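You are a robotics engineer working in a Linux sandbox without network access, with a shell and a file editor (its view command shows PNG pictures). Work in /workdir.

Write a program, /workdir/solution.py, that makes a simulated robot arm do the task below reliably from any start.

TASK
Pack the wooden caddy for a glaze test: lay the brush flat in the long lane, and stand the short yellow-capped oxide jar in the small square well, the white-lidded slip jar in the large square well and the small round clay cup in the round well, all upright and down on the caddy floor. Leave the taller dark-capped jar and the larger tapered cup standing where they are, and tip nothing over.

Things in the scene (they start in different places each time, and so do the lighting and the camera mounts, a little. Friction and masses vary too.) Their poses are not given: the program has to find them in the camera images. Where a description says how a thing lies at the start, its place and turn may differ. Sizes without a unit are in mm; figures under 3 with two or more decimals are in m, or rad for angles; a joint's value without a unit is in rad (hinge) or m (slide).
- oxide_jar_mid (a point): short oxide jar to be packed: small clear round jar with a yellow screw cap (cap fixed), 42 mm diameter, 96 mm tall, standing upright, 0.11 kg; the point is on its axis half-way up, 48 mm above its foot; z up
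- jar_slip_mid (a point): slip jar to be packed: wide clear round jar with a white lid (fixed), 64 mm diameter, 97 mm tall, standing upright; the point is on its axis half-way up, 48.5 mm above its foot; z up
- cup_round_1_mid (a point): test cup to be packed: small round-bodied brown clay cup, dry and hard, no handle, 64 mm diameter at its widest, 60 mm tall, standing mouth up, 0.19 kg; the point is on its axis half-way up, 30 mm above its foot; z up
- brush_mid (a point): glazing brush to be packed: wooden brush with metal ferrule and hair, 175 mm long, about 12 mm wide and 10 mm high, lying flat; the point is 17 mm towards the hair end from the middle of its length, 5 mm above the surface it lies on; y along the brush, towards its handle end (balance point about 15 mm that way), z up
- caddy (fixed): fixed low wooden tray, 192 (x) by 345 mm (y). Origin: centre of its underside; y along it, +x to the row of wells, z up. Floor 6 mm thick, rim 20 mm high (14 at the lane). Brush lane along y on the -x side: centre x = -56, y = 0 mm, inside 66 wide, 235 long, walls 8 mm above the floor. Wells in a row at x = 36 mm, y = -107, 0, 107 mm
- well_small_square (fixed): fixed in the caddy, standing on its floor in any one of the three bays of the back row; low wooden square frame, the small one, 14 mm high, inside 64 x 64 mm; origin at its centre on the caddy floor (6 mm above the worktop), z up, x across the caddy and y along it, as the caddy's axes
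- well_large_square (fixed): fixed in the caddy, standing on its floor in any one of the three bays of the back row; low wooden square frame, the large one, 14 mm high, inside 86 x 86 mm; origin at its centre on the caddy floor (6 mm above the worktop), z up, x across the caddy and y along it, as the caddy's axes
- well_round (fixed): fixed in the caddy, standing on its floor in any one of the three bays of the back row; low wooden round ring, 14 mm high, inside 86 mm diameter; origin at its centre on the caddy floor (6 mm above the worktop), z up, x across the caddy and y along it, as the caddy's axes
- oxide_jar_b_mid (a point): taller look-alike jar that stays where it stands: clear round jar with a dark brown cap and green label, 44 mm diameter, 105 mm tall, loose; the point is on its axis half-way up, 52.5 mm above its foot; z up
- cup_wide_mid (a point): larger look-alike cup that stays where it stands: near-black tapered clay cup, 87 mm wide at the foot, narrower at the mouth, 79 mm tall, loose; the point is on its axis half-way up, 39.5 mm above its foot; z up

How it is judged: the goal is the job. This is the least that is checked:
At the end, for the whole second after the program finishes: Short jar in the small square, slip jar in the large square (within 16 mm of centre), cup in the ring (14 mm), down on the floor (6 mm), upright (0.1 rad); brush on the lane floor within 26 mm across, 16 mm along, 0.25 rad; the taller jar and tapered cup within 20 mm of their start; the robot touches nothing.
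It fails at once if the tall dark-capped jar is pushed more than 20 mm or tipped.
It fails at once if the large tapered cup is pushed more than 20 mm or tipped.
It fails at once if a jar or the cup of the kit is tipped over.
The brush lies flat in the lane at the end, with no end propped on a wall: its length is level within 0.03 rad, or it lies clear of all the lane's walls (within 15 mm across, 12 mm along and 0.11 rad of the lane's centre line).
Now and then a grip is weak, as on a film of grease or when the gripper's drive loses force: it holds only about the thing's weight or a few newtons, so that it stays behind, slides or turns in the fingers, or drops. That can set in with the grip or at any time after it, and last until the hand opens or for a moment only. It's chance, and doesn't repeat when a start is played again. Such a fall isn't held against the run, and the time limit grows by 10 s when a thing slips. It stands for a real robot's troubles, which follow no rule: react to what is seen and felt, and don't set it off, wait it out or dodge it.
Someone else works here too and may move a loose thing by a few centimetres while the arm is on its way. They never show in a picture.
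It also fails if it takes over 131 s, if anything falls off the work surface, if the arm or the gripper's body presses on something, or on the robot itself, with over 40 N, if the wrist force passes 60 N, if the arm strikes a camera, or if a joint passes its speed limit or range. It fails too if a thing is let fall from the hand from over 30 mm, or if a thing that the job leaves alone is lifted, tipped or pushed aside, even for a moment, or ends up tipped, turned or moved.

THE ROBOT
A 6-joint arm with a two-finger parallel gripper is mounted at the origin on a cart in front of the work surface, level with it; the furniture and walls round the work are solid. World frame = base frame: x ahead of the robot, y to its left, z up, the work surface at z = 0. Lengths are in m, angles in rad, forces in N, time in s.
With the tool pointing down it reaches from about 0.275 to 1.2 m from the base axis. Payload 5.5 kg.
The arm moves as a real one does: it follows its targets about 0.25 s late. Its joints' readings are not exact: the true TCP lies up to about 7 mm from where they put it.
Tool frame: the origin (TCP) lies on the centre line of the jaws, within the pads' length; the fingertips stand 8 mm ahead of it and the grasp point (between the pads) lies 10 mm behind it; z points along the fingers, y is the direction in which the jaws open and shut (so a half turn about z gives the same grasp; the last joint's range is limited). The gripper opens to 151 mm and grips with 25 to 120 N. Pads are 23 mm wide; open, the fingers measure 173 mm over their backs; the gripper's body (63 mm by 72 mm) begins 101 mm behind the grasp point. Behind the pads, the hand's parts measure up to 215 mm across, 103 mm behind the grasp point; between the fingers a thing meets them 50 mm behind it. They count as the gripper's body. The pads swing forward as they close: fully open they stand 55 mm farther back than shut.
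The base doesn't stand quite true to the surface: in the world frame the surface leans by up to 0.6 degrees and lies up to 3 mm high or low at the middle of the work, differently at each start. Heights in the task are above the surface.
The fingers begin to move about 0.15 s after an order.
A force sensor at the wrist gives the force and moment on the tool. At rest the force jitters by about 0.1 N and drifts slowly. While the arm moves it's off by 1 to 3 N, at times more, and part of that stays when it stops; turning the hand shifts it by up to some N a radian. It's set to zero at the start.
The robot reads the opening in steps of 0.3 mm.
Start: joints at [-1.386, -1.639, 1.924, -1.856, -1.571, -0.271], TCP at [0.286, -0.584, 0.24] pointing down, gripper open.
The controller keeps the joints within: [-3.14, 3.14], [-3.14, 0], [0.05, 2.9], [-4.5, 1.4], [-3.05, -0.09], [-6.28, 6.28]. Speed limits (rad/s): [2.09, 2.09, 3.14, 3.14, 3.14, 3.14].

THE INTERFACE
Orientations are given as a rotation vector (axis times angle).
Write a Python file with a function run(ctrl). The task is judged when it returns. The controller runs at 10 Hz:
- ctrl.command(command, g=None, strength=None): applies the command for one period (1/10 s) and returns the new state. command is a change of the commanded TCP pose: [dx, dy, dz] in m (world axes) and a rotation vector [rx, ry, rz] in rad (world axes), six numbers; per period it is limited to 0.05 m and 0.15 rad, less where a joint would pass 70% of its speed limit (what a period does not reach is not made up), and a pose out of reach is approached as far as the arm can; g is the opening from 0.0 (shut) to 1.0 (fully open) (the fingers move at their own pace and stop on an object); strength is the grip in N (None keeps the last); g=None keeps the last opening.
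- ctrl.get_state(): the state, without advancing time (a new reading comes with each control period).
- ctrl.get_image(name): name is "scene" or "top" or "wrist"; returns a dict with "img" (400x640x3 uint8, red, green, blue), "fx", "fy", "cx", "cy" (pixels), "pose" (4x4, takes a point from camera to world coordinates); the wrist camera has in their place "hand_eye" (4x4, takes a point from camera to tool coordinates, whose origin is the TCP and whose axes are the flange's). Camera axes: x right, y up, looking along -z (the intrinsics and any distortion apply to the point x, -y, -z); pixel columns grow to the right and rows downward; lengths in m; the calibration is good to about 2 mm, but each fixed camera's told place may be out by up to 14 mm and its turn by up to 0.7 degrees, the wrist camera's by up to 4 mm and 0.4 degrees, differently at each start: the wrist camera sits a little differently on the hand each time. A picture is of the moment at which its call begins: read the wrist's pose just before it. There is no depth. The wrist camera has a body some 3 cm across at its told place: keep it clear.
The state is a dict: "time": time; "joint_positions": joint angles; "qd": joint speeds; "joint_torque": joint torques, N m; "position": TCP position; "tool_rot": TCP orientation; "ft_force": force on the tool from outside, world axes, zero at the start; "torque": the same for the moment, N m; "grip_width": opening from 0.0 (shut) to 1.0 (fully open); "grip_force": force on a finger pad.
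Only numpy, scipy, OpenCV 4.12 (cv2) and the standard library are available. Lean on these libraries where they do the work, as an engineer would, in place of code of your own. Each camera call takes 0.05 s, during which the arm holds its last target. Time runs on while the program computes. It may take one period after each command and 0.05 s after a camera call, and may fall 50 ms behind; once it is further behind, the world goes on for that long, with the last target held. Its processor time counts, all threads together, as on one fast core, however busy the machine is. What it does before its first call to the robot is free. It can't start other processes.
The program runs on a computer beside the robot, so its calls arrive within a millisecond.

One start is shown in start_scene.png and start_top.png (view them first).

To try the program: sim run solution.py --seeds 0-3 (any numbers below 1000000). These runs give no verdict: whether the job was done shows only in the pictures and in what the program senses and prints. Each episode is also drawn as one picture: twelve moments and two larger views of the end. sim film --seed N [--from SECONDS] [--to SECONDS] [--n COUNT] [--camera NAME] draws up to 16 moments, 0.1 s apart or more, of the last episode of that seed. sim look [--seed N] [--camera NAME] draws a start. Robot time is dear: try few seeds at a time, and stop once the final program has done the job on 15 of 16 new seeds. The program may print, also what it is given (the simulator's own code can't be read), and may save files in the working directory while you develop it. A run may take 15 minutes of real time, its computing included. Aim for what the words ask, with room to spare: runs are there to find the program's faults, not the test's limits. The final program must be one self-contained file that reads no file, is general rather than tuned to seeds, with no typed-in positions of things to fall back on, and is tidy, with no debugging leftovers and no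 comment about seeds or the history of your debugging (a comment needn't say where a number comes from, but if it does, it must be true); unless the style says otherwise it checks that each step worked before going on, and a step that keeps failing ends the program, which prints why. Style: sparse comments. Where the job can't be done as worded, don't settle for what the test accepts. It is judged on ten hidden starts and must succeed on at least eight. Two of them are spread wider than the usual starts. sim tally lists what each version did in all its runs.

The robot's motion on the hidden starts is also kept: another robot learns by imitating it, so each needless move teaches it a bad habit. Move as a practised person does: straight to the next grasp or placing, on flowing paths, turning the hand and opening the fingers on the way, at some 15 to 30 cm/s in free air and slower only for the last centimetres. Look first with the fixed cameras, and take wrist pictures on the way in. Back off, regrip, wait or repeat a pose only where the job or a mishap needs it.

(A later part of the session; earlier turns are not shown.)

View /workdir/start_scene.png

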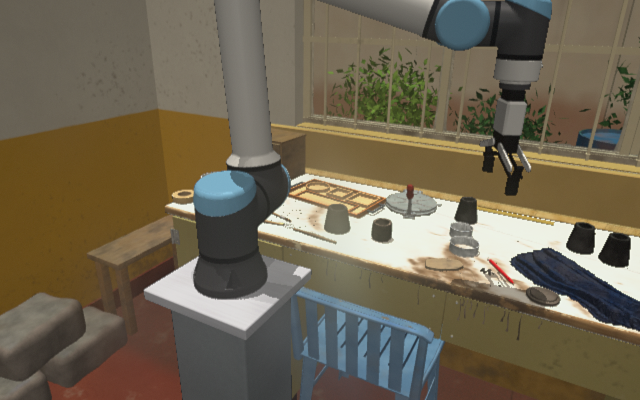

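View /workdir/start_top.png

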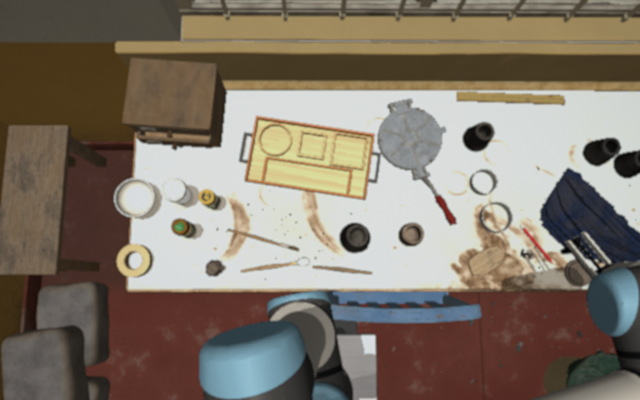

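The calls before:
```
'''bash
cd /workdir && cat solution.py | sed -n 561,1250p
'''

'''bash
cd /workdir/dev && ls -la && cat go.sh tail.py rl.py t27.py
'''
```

```text
    gap = np.sqrt(np.maximum(side, 0) ** 2 + np.maximum(over, 0) ** 2) + np.minimum(np.maximum(side, over), 0)
    return (gap.min(2, initial=1.0) - balls[:, 3]).min(1)


def arch(leads, gate, back, angles, balls, obstacles):
    """The shortest clear curve that sets out along one of the leads and comes to the gate against back."""
    def curve(lead, rise, fall, tight):
        first, last = lead[-1] + UP * rise, gate + back * fall
        points = [*lead, first, *([first + (last - first) * k for k in (0.2, 0.8)] if tight else []), last, gate]
        points = np.array([p for p, q in zip(points, [np.inf] + points) if norm(p - q) > 1e-6])
        knots = np.r_[0, 0, np.linspace(0, 1, len(points) - 1), 1, 1]
        xyz = BSpline(knots, points, 2)(np.linspace(0, 1, 61))
        way = np.r_[0, np.cumsum(norm(np.diff(xyz, axis=0)))]
        begin = min(norm(lead[-1] - lead[0]) + 0.05 * way[-1], 0.5 * way[-1])
        return np.c_[xyz, angles[0] + ease(way, begin, 0.9 * way[-1])[:, None] * (angles[1] - angles[0])], way

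    best = (np.inf, None)
    for lead, rises in leads:
        options = itertools.product(rises, (0.025, 0.05, 0.09, 0.15), (False, True))
        for rise, fall, tight in sorted(options, key=lambda o: o[0] + o[1] + 0.07 * o[2]):
            poses, way = curve(lead, rise, fall, tight)
            gap, way = clearance(poses[::2], balls, obstacles), way[::2]
            wanted = np.minimum(MARGIN, np.minimum(gap[0] + 0.1 * way, gap[-1] + 0.1 * (way[-1] - way)) - 0.004)
            lack = wanted - gap
            if lack.max() <= 0:
                return poses
            best = min(best, (lack.max() + 0.02 * (rise + fall), poses), key=lambda b: b[0])
            if lack[way < 0.5 * norm(lead[-1] - lead[0])].max(initial=0) > 0.005:
                break
    return best[1]


class Glide:
    """A timed path: straight out, along a curve to the gate, then straight in to a goal that may still shift."""

    def __init__(self, start, curve, goal, finish, speed=0.0, loaded=False):
        inward = (goal - curve[-1]) / (norm(goal - curve[-1]) + 1e-9)
        out = np.linspace(start, curve[0], 8)[:-1] if norm(curve[0] - start) > 1e-4 else np.zeros((0, 5))
        self.poses = np.vstack([out, curve, np.linspace(curve[-1], goal + inward * finish.overrun, 61)[1:]])
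        self.goal, self.shift, self.time = goal, np.zeros(5), 0.0
        steps = np.diff(self.poses, axis=0)
        length = np.maximum(norm(steps[:, :3]), norm(steps[:, 3:]) * SPEED / TURN_RATE) + 1e-9
        bend = norm(np.diff(steps[:, :3] / length[:, None], axis=0)) * 2 / (length[1:] + length[:-1])
        limit = np.r_[speed, np.minimum(SPEED, np.sqrt(1.2 * ACCEL / (bend + 1e-6))), 0]
        if loaded:
            limit[1:] = np.minimum(limit[1:], np.minimum(CARRY_SPEED, 0.03 + speed + 3 * np.cumsum(length)))
        gate = len(out) + len(curve) - 1
        left = np.maximum((goal - self.poses[gate:]) @ inward - finish.stretch, 0)
        limit[gate:] = np.minimum(limit[gate:], finish.speed + 3.5 * left)
        for i in range(1, len(limit)):
            limit[i] = min(limit[i], np.sqrt(limit[i - 1] ** 2 + 2 * ACCEL * length[i - 1]))
        for i in range(len(limit) - 2, 0, -1):
            limit[i] = min(limit[i], np.sqrt(limit[i + 1] ** 2 + 2 * ACCEL * length[i]))
        self.times = np.r_[0, np.cumsum(2 * length / (limit[1:] + limit[:-1] + 1e-9))]
        self.out_time, self.gate_time = self.times[len(out)], self.times[gate]

    @property
    def done(self):
        return self.time >= self.times[-1]

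    def advance(self, dt, goal=None, may_enter=True):
        lag = (self.goal if goal is None else goal) - self.goal - self.shift
        most = dt * np.array([0.06, 0.06, 0.06, 0.3, 0.3])
        self.shift += np.clip(0.6 * lag, -most, most)
        held = self.time <= self.gate_time and not (may_enter and norm(lag[:3]) < 0.006)
        self.time = min(self.time + dt, self.gate_time if held else np.inf)
        pose = np.array([np.interp(self.time, self.times, column) for column in self.poses.T])
        return pose + self.shift * ease(self.time, self.out_time, (self.out_time + self.gate_time) / 2 + 1e-6)


class Arm:
    """Keeps track of the commanded pose and of what the sensors say."""

    def __init__(self, ctrl):
        self.ctrl, self.state, self.twist = ctrl, ctrl.get_state(), np.zeros(6)
        x_axis = self.frame()[:3, 0]
        self.pose = np.r_[self.position, np.arctan2(x_axis[1], x_axis[0]), 0.0]
        self.velocity, self.opening, self.dt = np.zeros(3), self.width, 0.1
        self.forces = [self.state["ft_force"]]

    position = property(lambda self: self.state["position"])
    turned = property(lambda self: Rotation.from_rotvec(self.state["tool_rot"]))
    width = property(lambda self: self.state["grip_width"] * FULL_OPENING)
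    time = property(lambda self: self.state["time"])

    def frame(self, ago=0.0):
        frame = np.eye(4)
        frame[:3, :3] = (Rotation.from_rotvec(-ago * self.twist[3:]) * self.turned).as_matrix()
        frame[:3, 3] = self.position - ago * self.twist[:3]
        return frame

    def step(self, pose=None):
        pose = self.pose if pose is None else pose
        move, spin = pose[:3] - self.pose[:3], (rotation(pose) * rotation(self.pose).inv()).as_rotvec()
        part = min(1, 0.045 / (norm(move) + 1e-9), 0.14 / (norm(spin) + 1e-9))
        position, turned, time = self.position, self.turned, self.time
        self.state = self.ctrl.command(np.r_[move, spin] * part, g=self.opening / FULL_OPENING, strength=STRENGTH)
        self.twist = np.r_[self.position - position, (self.turned * turned.inv()).as_rotvec()] / (self.time - time)
        self.pose, self.velocity, self.dt = self.pose + (pose - self.pose) * part, move * part / self.dt, 0.1
        self.forces = self.forces[-5:] + [self.state["ft_force"]]

    def picture(self, name):
        self.dt = 0.15
        return self.ctrl.get_image(name)

    def push(self):
        """The force that has come on in the last moments."""
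        return self.forces[-1] - np.median(self.forces[:-1], 0)

    def recoil(self, away):
        self.step(np.r_[self.position + away, self.pose[3:]])
        self.velocity, self.forces = np.zeros(3), self.forces[-1:]


# ---------------------------------------------------------------- the job

class Thing:
    """A loose thing: the places where it may be, the likeliest first, and when the wrist camera last saw it."""

    def __init__(self, spots, angle=0.0):
        self.spots, self.angle = list(spots), angle
        self.sighted, self.misses = -np.inf, 0

    xy = property(lambda self: self.spots[0])

    def saw(self, xy, time):
        if time - self.sighted < 0.7 and norm(xy - self.xy) < 0.005:
            xy = 0.7 * xy + 0.3 * self.xy
        self.spots[0], self.sighted, self.misses = xy, time, 0

    def missed(self):
        self.misses += 1
        if self.misses >= 4 and self.sighted < 0 and len(self.spots) > 1:
            self.spots, self.misses = self.spots[1:], 0


class Packer:
    def __init__(self, ctrl):
        self.arm = Arm(ctrl)
        self.home = self.arm.pose.copy()
        self.released, self.placed, self.tries = None, set(), dict.fromkeys(KIT, 0)
        self.hand_eye = calibrate_wrist(self.arm.picture("wrist"), self.arm.width)
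        top = self.top_view()
        self.caddy = Caddy(top)
        self.top_caddy = copy.copy(self.caddy)
        self.things = {name: self.survey(top, name) for name in (*KIT, "tall jar")}
        self.fixtures = np.vstack([find_furniture(top, self.caddy), find_lever(top), *self.bystanders(top)])

    def top_view(self):
        shot = self.arm.picture("top")
        return View(shot, shot["pose"])

    def survey(self, top, name):
        """Finds a thing in the top picture; its place is taken relative to the caddy, to cancel the camera's error."""
        angle = 0.0
        if name == "brush":
            strayed = 0.11 * (self.tries[name] > 0)
            score, xy, angle = find_brush(top, BENCH_MID + [strayed - 0.09, 0], np.array([0.15 + strayed, 0.28]),
                                          np.radians(np.arange(-90, 90, 4)), 0.003, 0, both_ways=True)
            if score < 0.7:
                raise GiveUp("the brush is not to be seen")
            spots = xy[None]
        else:
            spots, scores = survey_round(top, name)
            apart = [k == 0 or norm(spots[:k] - spot).min() > 0.03 for k, spot in enumerate(spots)]
            spots = spots[(scores > scores[0] - 0.8) & apart][:5]
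        return Thing(self.caddy.to_world(self.top_caddy.to_local(spots)), angle)

    def bystanders(self, top):
        """The round things that are left alone; the wide cup has a twin at the back of the bench."""
        taken = [thing.xy for thing in self.things.values()]
        for name in "wide cup", "wide cup", "bowl", "tape roll", "clay lump":
            for spot, score in zip(*survey_round(top, name)):
                if score > 0.8 and norm(spot - taken).min() > 0.04 and not self.caddy.covers(spot, 0):
                    taken.append(spot)
                    yield posts(spot, ROUNDS[name].radius, 0, ROUNDS[name].height)
                    break

    def obstacles(self, but=None, fine=False):
        found = [self.fixtures, self.caddy.walls() if fine else self.caddy.block()]
        for name, thing in self.things.items():
            if name != but and name in ROUNDS:
                top = ROUNDS[name].height + CADDY_FLOOR * (name in self.placed)
                found.append(posts(thing.xy, ROUNDS[name].radius, 0, top))
        return np.vstack(found) + np.array([0, 0, 0, 1, 1]) * self.caddy.level

    def floor_under(self, xy):
        return self.caddy.worktop(xy) + CADDY_FLOOR * self.caddy.covers(xy, 0)

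    def in_place(self, name):
        thing = self.things[name]
        straight = name != "brush" or abs(wrap(thing.angle - self.caddy.angle, np.pi)) < 0.12
        return straight and norm(thing.xy - self.caddy.place_for(name)) < KIT[name].tolerance

    # Looking.

    def wrist_view(self):
        frame, width = self.arm.frame(self.caddy.delay), self.arm.width
        view = View(self.arm.picture("wrist"), frame @ self.caddy.camera_turn() @ self.hand_eye)
        view.hide([piece @ frame[:3, :3].T + frame[:3, 3] for piece in hand_outline(width)])
        return view

    def see_caddy(self, view):
        caddy, before = self.caddy, copy.copy(self.caddy)
        caddy.refine(view, self.arm.frame(caddy.delay), self.arm.twist)
        if caddy.pinned and not self.placed - {"brush"}:
            caddy.vote(view, 1.0)
        self.fixtures[:, :2] = caddy.to_world(before.to_local(self.fixtures[:, :2]))
        for thing in self.things.values():
            if thing.sighted < 0:
                thing.spots = list(caddy.to_world(before.to_local(np.array(thing.spots))))

    def see_thing(self, view, name, wide=False):
        thing = self.things[name]
        floor, distance = self.floor_under(thing.xy), norm(thing.xy - view.eye[:2])
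        reach = 0.14 if wide else 0.025 if name in self.placed else 0.06
        if name == "brush":
            outline = at_height(thing.xy + np.outer(np.linspace(-0.1, 0.05, 12), turn(thing.angle)[:, 1]), floor)
        else:
            outline = at_height(thing.xy + circle(16) * 0.035, floor + ROUNDS[name].height)
        shown = view.sample(outline)[:, SEEN].mean()
        if shown < 0.45 or distance > 0.2:
            return
        if name == "brush":
            sighting = sight_brush(view, thing.xy, thing.angle, floor, reach, np.pi if wide else 0.3)
            found, thing.angle = sighting or (None, thing.angle)
        else:
            found = sight_round(view, name, thing.xy, floor, reach)
        if found is not None:
            thing.saw(found, self.arm.time)
        elif shown > 0.9 and distance < 0.15:
            thing.missed()

    def look(self, target):
        view = self.wrist_view()
        self.see_caddy(view)
        for name, thing in self.things.items():
            if name != "brush" or name == target or name in self.placed and thing.sighted < 0:
                self.see_thing(view, name)

    def slide_in_hand(self, view, name, foot):
        """How far the held thing has slid down, judged by where its top appears; None if that is unclear."""
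        top = foot + UP * ROUNDS[name].height
        slides = np.arange(-0.006, 0.043, 0.003)
        fits = np.array([rim_match(view, name, top[:2], top[2] - slide, 0.001)[0].max() for slide in slides])
        if fits.max() < 0.25:
            return None
        # The lower edge of a cap fits too, so the highest good fit counts.
        first = slides[np.argmax(fits > 0.8 * fits.max())]
        best = np.clip(fits - 0.75 * fits.max(), 0, None) * (slides < first + 0.007)
        return best @ slides / best.sum()

    # Choosing poses.

    def pick_pose(self, name, grasp):
        """The pose in which the pads hold the named thing where it is now."""
        thing, grip = self.things[name], KIT[name]
        yaw, xy, pads = grasp.yaw, thing.xy, 0.012
        if name == "brush":
            yaw += wrap(thing.angle - np.pi / 2 - yaw, np.pi)
            xy, pads = xy + turn(thing.angle)[:, 1] * (BRUSH_BALANCE + grasp.along), 0.0
        pose = np.r_[xy, self.floor_under(xy) + grip.tips + grasp.higher, yaw, grasp.lean]
        pose[:3] += UP * pads - rotation(pose).apply(UP * (tip_reach(grip.width) - pads))
        return pose

    def yaws(self, lean):
        yaws = self.arm.pose[3] + np.radians(np.arange(-180, 180, 10))
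        return yaws[np.abs(yaws + np.pi / 2) < (3.2 if lean else 1.9)]

    def roomiest(self, poses, opening, obstacles, enough, costs=0.0):
        """The pose that best trades room for the open hand against turning it: its value, index and room."""
        poses = np.array(poses)
        back = np.c_[-rotation(poses).apply(UP), np.zeros((len(poses), 2))]
        room = np.min([clearance(poses + back * d, hand_balls(opening), obstacles) for d in (0, 0.04, 0.09)], 0)
        value = (np.minimum(room, enough) - costs - 0.003 * np.abs(poses[:, 3] - self.arm.pose[3])
                 - 0.003 * np.abs(poses[:, 3] + np.pi / 2))
        return value.max(), value.argmax(), room[value.argmax()]

    def plan_grasp(self, name):
        """Tries the plainest grasps first, then narrower or leaning ones; returns the best and its room."""
        width, best = KIT[name].width, (-np.inf,)
        obstacles = self.obstacles(but=name, fine=self.caddy.covers(self.things[name].xy, 0.03))
        if name == "brush":
            enough = 0.008
            tiers = [[Grasp(-np.pi / 2, 0, width + play, along, higher) for along in np.arange(-4, 5) * 0.012]
                     for higher in (0, 0.009, 0.015) for play in (0.02, 0.014)]
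        else:
            enough = 0.02
            tiers = ([Grasp(yaw, lean, width + play, 0, 0) for yaw in self.yaws(lean)]
                     for lean in np.radians([0, 20, 35, 50, 60]) for play in (0.026, 0.018))
        for rank, grasps in enumerate(tiers):
            costs = np.array([0.001 * rank + 0.1 * abs(g.along) + 0.2 * g.higher + 0.004 * (g.lean > 0) for g in grasps])
            poses = [self.pick_pose(name, g) for g in grasps]
            value, k, room = self.roomiest(poses, grasps[0].opening, obstacles, enough, costs)
            best = max(best, (value, grasps[k], room), key=lambda b: b[0])
            if best[2] > enough / 2:
                break
        return best[1:]

    # Moving.

    def route(self, goal, entry, finish, balls, obstacles, out, loaded=False):
        """A glide from the commanded pose: first out by the given offset, or on with the present motion."""
        arm, here = self.arm, self.arm.pose[:3]
        speed = norm(arm.velocity) * (norm(arm.velocity) > 0.05)
        rises = (0, 0.04, 0.09, 0.16)
        if speed:
            leads = [([here, here + arm.velocity * (0.05 + speed / ACCEL / 2)], rises)]
        else:
            leads = [([here + out], (0.025, 0.05, 0.08, 0.12, 0.17, 0.23) if out.any() else rises)]
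        if arm.pose[4] and not speed:
            # A leaning hand is under something, and may have to leave sideways.
            ways = at_height(-circle(8)[[0, 1, 7, 2, 6]] @ turn(arm.pose[3]).T, 0)
            low = here + (UP * 0.012 if loaded else out)
            sideways = [([low - UP * 0.009 * loaded, low + UP * 0.003, low + UP * 0.006 + way * 0.04,
                          low + UP * 0.025 + way * 0.09], rises) for way in ways]
            leads = sideways if loaded else leads + sideways
        # Things away from both ends get extra room, as they have not been seen closely.
        obstacles = obstacles.copy()
        remote = np.minimum(norm(obstacles[:, :2] - here[:2]), norm(obstacles[:, :2] - goal[:2])) > 0.16
        obstacles[remote, 2] += 0.02
        back = UP if loaded else -rotation(goal).apply(UP)
        curve = arch(leads, goal[:3] + back * entry, back, (arm.pose[3:], goal[3:]), balls, obstacles)
        return Glide(arm.pose, curve, goal, finish, speed, loaded)

    def depth(self, name, lean):
        """How far the fingers must draw back to be clear of the named thing."""
        if name == "brush":
            return 0.025
        return ROUNDS[name].height - KIT[name].tips + 0.006 + ROUNDS[name].radius * np.sin(lean)

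    def way_out(self):
        pose = self.arm.pose
        return -rotation(pose).apply(UP) * (self.depth(self.released, pose[4]) if self.released else 0)

    def travel(self, goal, target=None):
        """Takes the empty hand to the goal, looking on the way."""
        arm = self.arm
        if norm(goal[:2] - arm.pose[:2]) < 0.01 and goal[4] == arm.pose[4] == 0:
            glide = Glide(arm.pose, arm.pose[None], goal, FREE)
        else:
            glide = self.route(goal, 0.002, FREE, hand_balls(arm.opening), self.obstacles(), self.way_out())
        for tick in range(100):
            arm.step(glide.advance(arm.dt))
            if tick % 2:
                self.look(target)
            if glide.done and norm(arm.position - goal[:3]) < 0.01:
                break
        self.released = None

    def reach_for(self, name):
        """Brings the open hand round the named thing; False if it is not where it was thought to be."""
        arm, thing, glide, waited = self.arm, self.things[name], None, 0
        for tick in itertools.count():
            if glide is None or norm(aim[:2] - glide.goal[:2]) > 0.02 and glide.time > glide.out_time:
                grasp, _ = self.plan_grasp(name)
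                aim, finish = self.pick_pose(name, grasp), SKIM if name == "brush" else FREE
                if name == "brush" and self.tries[name] > 1:
                    finish = Finish(SKIM.speed, 0.014 if self.caddy.covers(aim[:2], 0.04) else 0.003, 0.002)
                if self.released == name and norm(aim - arm.pose - np.r_[UP, 0, 0] * (aim - arm.pose)) < 0.008:
                    glide = Glide(arm.pose, arm.pose[None], aim, finish)
                else:
                    balls = hand_balls(max(grasp.opening, min(arm.opening, 0.1)))
                    entry = self.depth(name, grasp.lean) + (0.015 if name == "brush" else 0.004)
                    glide = self.route(aim, entry, finish, balls, self.obstacles(), self.way_out())
            if glide.time >= glide.out_time + 0.15 * (self.released not in (None, name)):
                arm.opening = grasp.opening
            arm.step(glide.advance(arm.dt, aim, may_enter=arm.time - thing.sighted < 0.6))
            near_floor = name == "brush" and arm.position[2] - aim[2] < 0.004
            if tick > 1 and norm(arm.push()) > (3 if near_floor else 8):
                arm.recoil(UP * (0.003 if near_floor else 0.02))
                self.released = name
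                return near_floor
            if glide.done and norm(arm.position - arm.pose[:3]) < (0.002 if name == "brush" else 0.008):
                return True
            if glide.time <= glide.gate_time and (tick % 2 or glide.gate_time - glide.time < 0.3):
                self.look(name)
                aim = self.pick_pose(name, grasp)
            waited += glide.time == glide.gate_time or glide.done
            if waited > 10:
                self.released = None
                return False

    def close_on(self, name):
        arm = self.arm
        arm.opening = 0.0
        for tick in range(12):
            before = arm.width
            arm.step()
            if tick >= 2 and before - arm.width < 0.001:
                break
        return -0.007 < arm.width - KIT[name].width < 0.012

    def let_go(self, name):
        arm = self.arm
        arm.opening = max(arm.width, KIT[name].width) + 0.016
        for _ in range(8):
            arm.step()
            if arm.width > arm.opening - 0.004:
                break
        arm.forces, self.released = arm.forces[-1:], name

    def set_down(self, glide, goal):
        """Follows the glide until the held thing is felt to stand."""
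        arm = self.arm
        while not glide.done:
            arm.step(glide.advance(arm.dt, goal))
            if arm.push()[2] > (2.5 if arm.position[2] - goal[2] < 0.008 else 5):
                break
        arm.recoil(UP * 0.0005)

    def put_back(self, pose):
        arm = self.arm
        arm.recoil(UP * 0.002)
        self.set_down(Glide(arm.pose, arm.pose[None], pose, STAND._replace(overrun=0.002)), pose)

    def plan_carry(self, name, hold, place_pose):
        arm, thing, start = self.arm, self.things[name], self.arm.pose
        if name == "brush":
            load = at_height(np.outer(np.linspace(-0.095, 0.095, 9), turn(thing.angle)[:, 1]), 0.006)
            yaw = start[3] + wrap(self.caddy.angle - thing.angle)
        else:
            load = np.vstack([at_height(circle(6) * (ROUNDS[name].radius - 0.01), z)
                              for z in np.linspace(0.008, ROUNDS[name].height - 0.008, 4)])
            yaws = self.yaws(0)
            tall = self.obstacles(but=name)
            tall = tall[tall[:, 4] > self.caddy.level + CADDY_RIM + 0.001]
            yaw = yaws[self.roomiest([place_pose(y) for y in yaws], arm.width + 0.016, tall, 0.02)[1]]
        balls = np.vstack([hand_balls(arm.width), at_height(rotation(start).inv().apply(load) + hold, 0.01)])
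        finish = LAY if name == "brush" else STAND
        return self.route(place_pose(yaw), 0.03, finish, balls, self.obstacles(but=name), UP * 0.025, loaded=True)

    def carry(self, name):
        """Takes the held thing to its place and sets it down; False if it slipped on the way."""
        arm, thing, caddy = self.arm, self.things[name], self.caddy
        held, start = arm.width, arm.pose.copy()
        foot = at_height(thing.xy, self.floor_under(thing.xy))
        if name == "brush":
            foot[2] = start[2] - tip_reach(held) - KIT[name].tips
        hold = rotation(start).inv().apply(foot - start[:3]) * [1, 0, 1]
        slide, heights = 0.0, []

        def place_pose(yaw):
            place = caddy.place_for(name)
            pose = np.r_[place, self.floor_under(place) + slide, yaw, start[4]]
            pose[:3] -= rotation(pose).apply(hold)
            return pose

        self.placed.discard(name)
        thing.sighted = -np.inf
        glide = self.plan_carry(name, hold, place_pose)
        aim = glide.goal
        for tick in itertools.count():
            thing.spots = [foot[:2]]
            arm.step(glide.advance(arm.dt, aim))
            foot = arm.position + arm.frame()[:3, :3] @ hold
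            if arm.width < held - (0.004 if name == "brush" else 0.012):
                return False
            if glide.time > glide.gate_time + 0.15:
                break
            lifting = norm(arm.position[:2] - start[:2]) < 0.012
            if tick % 2 == 0 or lifting and name != "brush":
                view = self.wrist_view()
                if name != "brush":
                    heights += [h for h in [self.slide_in_hand(view, name, foot)] if h is not None]
                    slide = min(heights[-1 if lifting else -2:]) - heights[0] if heights else 0.0
                    slide *= slide > 0.005
                    if slide and lifting:
                        self.put_back(np.r_[arm.position[:2], min(start[2] + slide, arm.position[2]), arm.pose[3:]])
                        thing.sighted = arm.time
                        return False
                    shape = ROUNDS[name]
                    view.hide([foot + np.vstack([at_height(circle(12) * shape.radius, z) for z in (-slide, shape.height)])])
                self.see_caddy(view)
                aim = place_pose(aim[3])
        self.set_down(glide, aim)
        if arm.width < held - (0.004 if name == "brush" else 0.012):
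            return False
        thing.spots, thing.angle = [caddy.place_for(name)], caddy.angle
        self.placed.add(name)
        self.let_go(name)
        return True

    def search_for(self, name):
        """Looks for a thing that has gone astray: from here, from above its last place, then with the top camera."""
        arm, thing = self.arm, self.things[name]
        recent = arm.time - 1.0
        arm.step()
        self.look(name)
        if thing.sighted < recent:
            self.travel(np.r_[thing.xy, max(0.16, arm.pose[2] + 0.02), arm.pose[3], 0], name)
        if thing.sighted < recent:
            arm.step()
            self.see_thing(self.wrist_view(), name, wide=True)
        if thing.sighted < recent and len(thing.spots) > 1:
            self.things[name] = Thing(thing.spots[1:])
        elif thing.sighted < recent:
            self.travel(self.home)
            self.things[name] = self.survey(self.top_view(), name)

    def next_thing(self):
        """The first thing still to be packed that has room round it, or else the one with most room."""
        rooms = {}
        for name in KIT:
            if name not in self.placed or not self.in_place(name):
                rooms[name] = self.plan_grasp(name)[1]
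                if rooms[name] > 0.004:
                    break
        return max(rooms, key=rooms.get, default=None)

    def count_try(self, name):
        self.tries[name] += 1
        if self.tries[name] > 5:
            raise GiveUp(f"the {name} could not be packed and seen in its place in five tries")

    def pack(self):
        while True:
            name = self.next_thing()
            unseen = [name for name in self.placed if self.things[name].sighted < 0]
            if name is not None:
                self.count_try(name)
                if not self.reach_for(name):
                    print(f"the {name} is not where it was expected")
                    self.search_for(name)
                elif not (self.close_on(name) and self.carry(name)):
                    print(f"the {name} slipped in the hand")
                    self.let_go(name)
                    self.search_for(name)
            elif self.released:
                self.travel(self.arm.pose + np.r_[UP * 0.1, 0, 0])
            elif unseen:
                self.count_try(unseen[0])
                self.search_for(unseen[0])
            else:
                return


def run(ctrl):
    try:
        Packer(ctrl).pack()
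        print("the caddy is packed")
    except GiveUp as reason:
        print(f"stopped: {reason}")
```

```text
total 244
drwxr-xr-x 2 agent agent  4096 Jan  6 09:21 .
drwxr-xr-x 5 agent agent  4096 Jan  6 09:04 ..
-rw-r--r-- 1 agent agent   404 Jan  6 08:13 cap.py
-rw-r--r-- 1 agent agent  3608 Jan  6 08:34 fit.py
-rw-r--r-- 1 agent agent  1137 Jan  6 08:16 fly.py
-rw-r--r-- 1 agent agent  1124 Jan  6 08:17 geo.py
-rwxr-xr-x 1 agent agent   106 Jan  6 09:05 go.sh
-rw-r--r-- 1 agent agent 59409 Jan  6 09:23 logged.py
-rw-r--r-- 1 agent agent  1308 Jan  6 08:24 reg.py
-rw-r--r-- 1 agent agent   808 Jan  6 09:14 rl.py
-rw-r--r-- 1 agent agent   353 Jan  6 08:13 show.py
-rw-r--r-- 1 agent agent  1008 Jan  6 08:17 t1.py
-rw-r--r-- 1 agent agent  1632 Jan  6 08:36 t10.py
-rw-r--r-- 1 agent agent   643 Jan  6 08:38 t11.py
-rw-r--r-- 1 agent agent  1112 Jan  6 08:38 t12.py
-rw-r--r-- 1 agent agent   548 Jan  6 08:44 t13.py
-rw-r--r-- 1 agent agent  1304 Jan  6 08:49 t14.py
-rw-r--r-- 1 agent agent  1779 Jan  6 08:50 t15.py
-rw-r--r-- 1 agent agent  1355 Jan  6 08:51 t16.py
-rw-r--r-- 1 agent agent   950 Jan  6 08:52 t17.py
-rw-r--r-- 1 agent agent  1593 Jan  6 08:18 t2.py
-rw-r--r-- 1 agent agent  2192 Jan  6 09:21 t20.py
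-rw-r--r-- 1 agent agent   477 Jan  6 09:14 t21.py
-rw-r--r-- 1 agent agent   960 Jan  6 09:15 t22.py
-rw-r--r-- 1 agent agent  1473 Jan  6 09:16 t23.py
-rw-r--r-- 1 agent agent  1870 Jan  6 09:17 t24.py
-rw-r--r-- 1 agent agent  1747 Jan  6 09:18 t25.py
-rw-r--r-- 1 agent agent   926 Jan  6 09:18 t26.py
-rw-r--r-- 1 agent agent  1296 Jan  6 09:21 t27.py
-rw-r--r-- 1 agent agent   371 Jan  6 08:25 t3.py
-rw-r--r-- 1 agent agent  1417 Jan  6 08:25 t4.py
-rw-r--r-- 1 agent agent   529 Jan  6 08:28 t5.py
-rw-r--r-- 1 agent agent  1116 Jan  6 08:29 t6.py
-rw-r--r-- 1 agent agent  1098 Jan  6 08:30 t7.py
-rw-r--r-- 1 agent agent   593 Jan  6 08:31 t8.py
-rw-r--r-- 1 agent agent  1394 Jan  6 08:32 t9.py
-rw-r--r-- 1 agent agent  2894 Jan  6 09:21 tail.py
-rw-r--r-- 1 agent agent 15210 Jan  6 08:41 touch.py
-rw-r--r-- 1 agent agent 17283 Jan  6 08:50 vis.py
-rw-r--r-- 1 agent agent   317 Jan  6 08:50 wd.py
#!/bin/bash
cd /workdir; cat solution.py dev/tail.py > dev/logged.py; sim run dev/logged.py --seeds $1 $2


import pickle as _pk, time as _tm
_run=run
class _Log:
    def __init__(s,c): s.c=c;s.st=[];s.im=[];s.ev=[];s.last=None
    def get_state(s): s.last=s.c.get_state();return s.last
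    def command(s,cmd,g=None,strength=None):
        s.last=s.c.command(cmd,g=g,strength=strength);s.st.append((np.array(cmd),g,s.last));return s.last
    def get_image(s,n):
        im=s.c.get_image(n);s.im.append((n,s.last,im));return im
def run(ctrl):
    L=_Log(ctrl);P=[]
    def wrapm(cls,n,show):
        f=getattr(cls,n)
        def g(self,*a,**k):
            if cls is Packer and not P: P.append(self)
            r=f(self,*a,**k);show(self,a,r);return r
        setattr(cls,n,g)
    def say(*a): print('%.1f'%L.last['time'],*a)
    mm=lambda x:np.round(np.array(x)*1000,1)
    wrapm(Packer,'reach_for',lambda s,a,r:say('reach',a[0],r,mm(s.arm.position),np.degrees(s.arm.pose[3:]).round(),'lvl',mm(s.caddy.level)))
    wrapm(Packer,'close_on',lambda s,a,r:say('  closed',r,mm(s.arm.width),round(L.last['grip_force'],1)))
    def sc(s,a,r):
        F=[st['ft_force'][2] for _,_,st in L.st[-9:]]
        say('  carry',r,'lvl',mm(s.caddy.level),'Fz',np.round(F,0),'gf',round(min(st['grip_force'] for _,_,st in L.st[-25:-5]),1),'slides',[None if e[2] is None else round(e[2]*1000,1) for e in L.ev if e[1]=='slide' and e[3]==a[0]][-16::2])
    wrapm(Packer,'carry',sc)
    wrapm(Packer,'slide_in_hand',lambda s,a,r:L.ev.append((L.last['time'],'slide',None if r is None else float(r),a[1],a[2])))
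    wrapm(Packer,'look',lambda s,a,r:L.ev.append((L.last['time'],'look',{n:(t.xy.copy(),t.angle,t.sighted) for n,t in s.things.items()},a[0],(s.caddy.xy.copy(),s.caddy.angle,s.caddy.level))))
    global arch
    fa=arch
    def arch(leads,gate,back,angles,balls,obs):
        t=_tm.process_time();r=fa(leads,gate,back,angles,balls,obs);g=clearance(r,balls,obs)
        if g.min()<.012 or _tm.process_time()-t>.12: say('    arch gap',mm([g[0],g.min(),g[-1]]),'apex',mm(r[:,2].max()),'cpu %.2f'%(_tm.process_time()-t))
        return r
    f=Arm.recoil
    def rec(self,away):
        p=P[0];say('  stop z',mm(self.position[2]),'push',self.push().round(1),'gap',mm(self.position[2]-__import__('sys')._getframe(1).f_locals.get('goal',self.position)[2]));f(self,away)
    Arm.recoil=rec
    try:
        _run(L)
        p=P[0];print('state',mm(p.caddy.state),'bays',p.caddy.bays(),np.round(sorted(p.caddy.votes[range(3),o].sum() for o in itertools.permutations(range(3)))[-2:],2));print('final',{n:(mm((p.things[n].xy-p.caddy.place_for(n))@turn(p.caddy.angle)).tolist(),round(p.things[n].sighted,1)) for n in KIT})
    finally:
        k=int(L.im[1][2]['img'].sum()%99991);print('log',k)
        [_pk.dump(L.im[i:i+70],open('/workdir/data/im_%d_%d.pkl'%(k,i//70),'wb')) for i in range(0,len(L.im),70)]
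        _pk.dump({'st':L.st,'ev':L.ev,'he':P[0].hand_eye if P else None},open('/workdir/data/run_%d.pkl'%k,'wb'))
import sys;sys.path.insert(0,'..')
import pickle,glob
from solution import *
np.set_printoptions(precision=4,suppress=True,linewidth=200)
def load(k):
    d=pickle.load(open('../data/run_%d.pkl'%k,'rb'));d['im']=[]
    for f in sorted(glob.glob('../data/im_%d_*.pkl'%k)): d['im']+=pickle.load(open(f,'rb'))
    return d
def frame(s):
    P=np.eye(4);P[:3,:3]=Rotation.from_rotvec(s['tool_rot']).as_matrix();P[:3,3]=s['position'];return P
def wv(s,im,he,bleed=.0012):
    P=frame(s);v=View(im,P@he,bleed);v.hide([p@P[:3,:3].T+P[:3,3] for p in hand_outline(s['grip_width']*.151)]);return v
def yaw(s): P=frame(s);return np.degrees(np.arctan2(P[1,0],P[0,0]))
def sheet(ims,n,f='../data/a.png'):
    ims=ims+[ims[0]*0]*(-len(ims)%n);cv2.imwrite(f,np.vstack([np.hstack(ims[i:i+n]) for i in range(0,len(ims),n)]))
from rl import *
class C:
    def __init__(s,d):s.d=d
    def get_state(s):return s.d['im'][0][1]
    def get_image(s,n):return s.d['im'][0 if n=='wrist' else 1][2]
def replay(d):
    P=Packer(C(d));st=[x[2] for x in d['st']];T=[x['time'] for x in st]
    for n,s,im in d['im'][2:]:
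        if n!='wrist':continue
        i=T.index(s['time']);p=st[max(i-1,0)];a=P.arm;a.state=s
        a.twist=np.r_[s['position']-p['position'],(a.turned*Rotation.from_rotvec(p['tool_rot']).inv()).as_rotvec()]/max(s['time']-p['time'],.1)
        a.ctrl.get_image=lambda n:im;v=P.wrist_view();P.see_caddy(v);yield P,s,im,v,d['st'][i][1]
if __name__=='__main__':
    ims=[]
    for k,ts in ((70562,(1.9,39.3,40.0,40.4,41.7)),(77322,(2.0,32.2,32.3)),(30601,(18.6,))):
        ts=list(ts)
        for P,s,im,v,g in replay(load(k)):
            if ts and s['time']>=ts[0]-.06:
                ts.pop(0);o=im['img'][...,::-1].copy();L=P.fixtures[P.fixtures[:,3]>0]
                for q in L:
                    p=np.r_[q[:2],(q[3]+q[4])/2+P.caddy.level];cv2.circle(o,tuple(v.project(p).round().astype(int)),int(307*.014/norm(p-v.eye)),(0,255,0))
                ims.append(o)
            if (k,round(s['time'])) in ((77322,27),(70562,19)):print(k,s['time'],'floor',P.floor_under(s['position'][:2]))
    sheet(ims,3)
```

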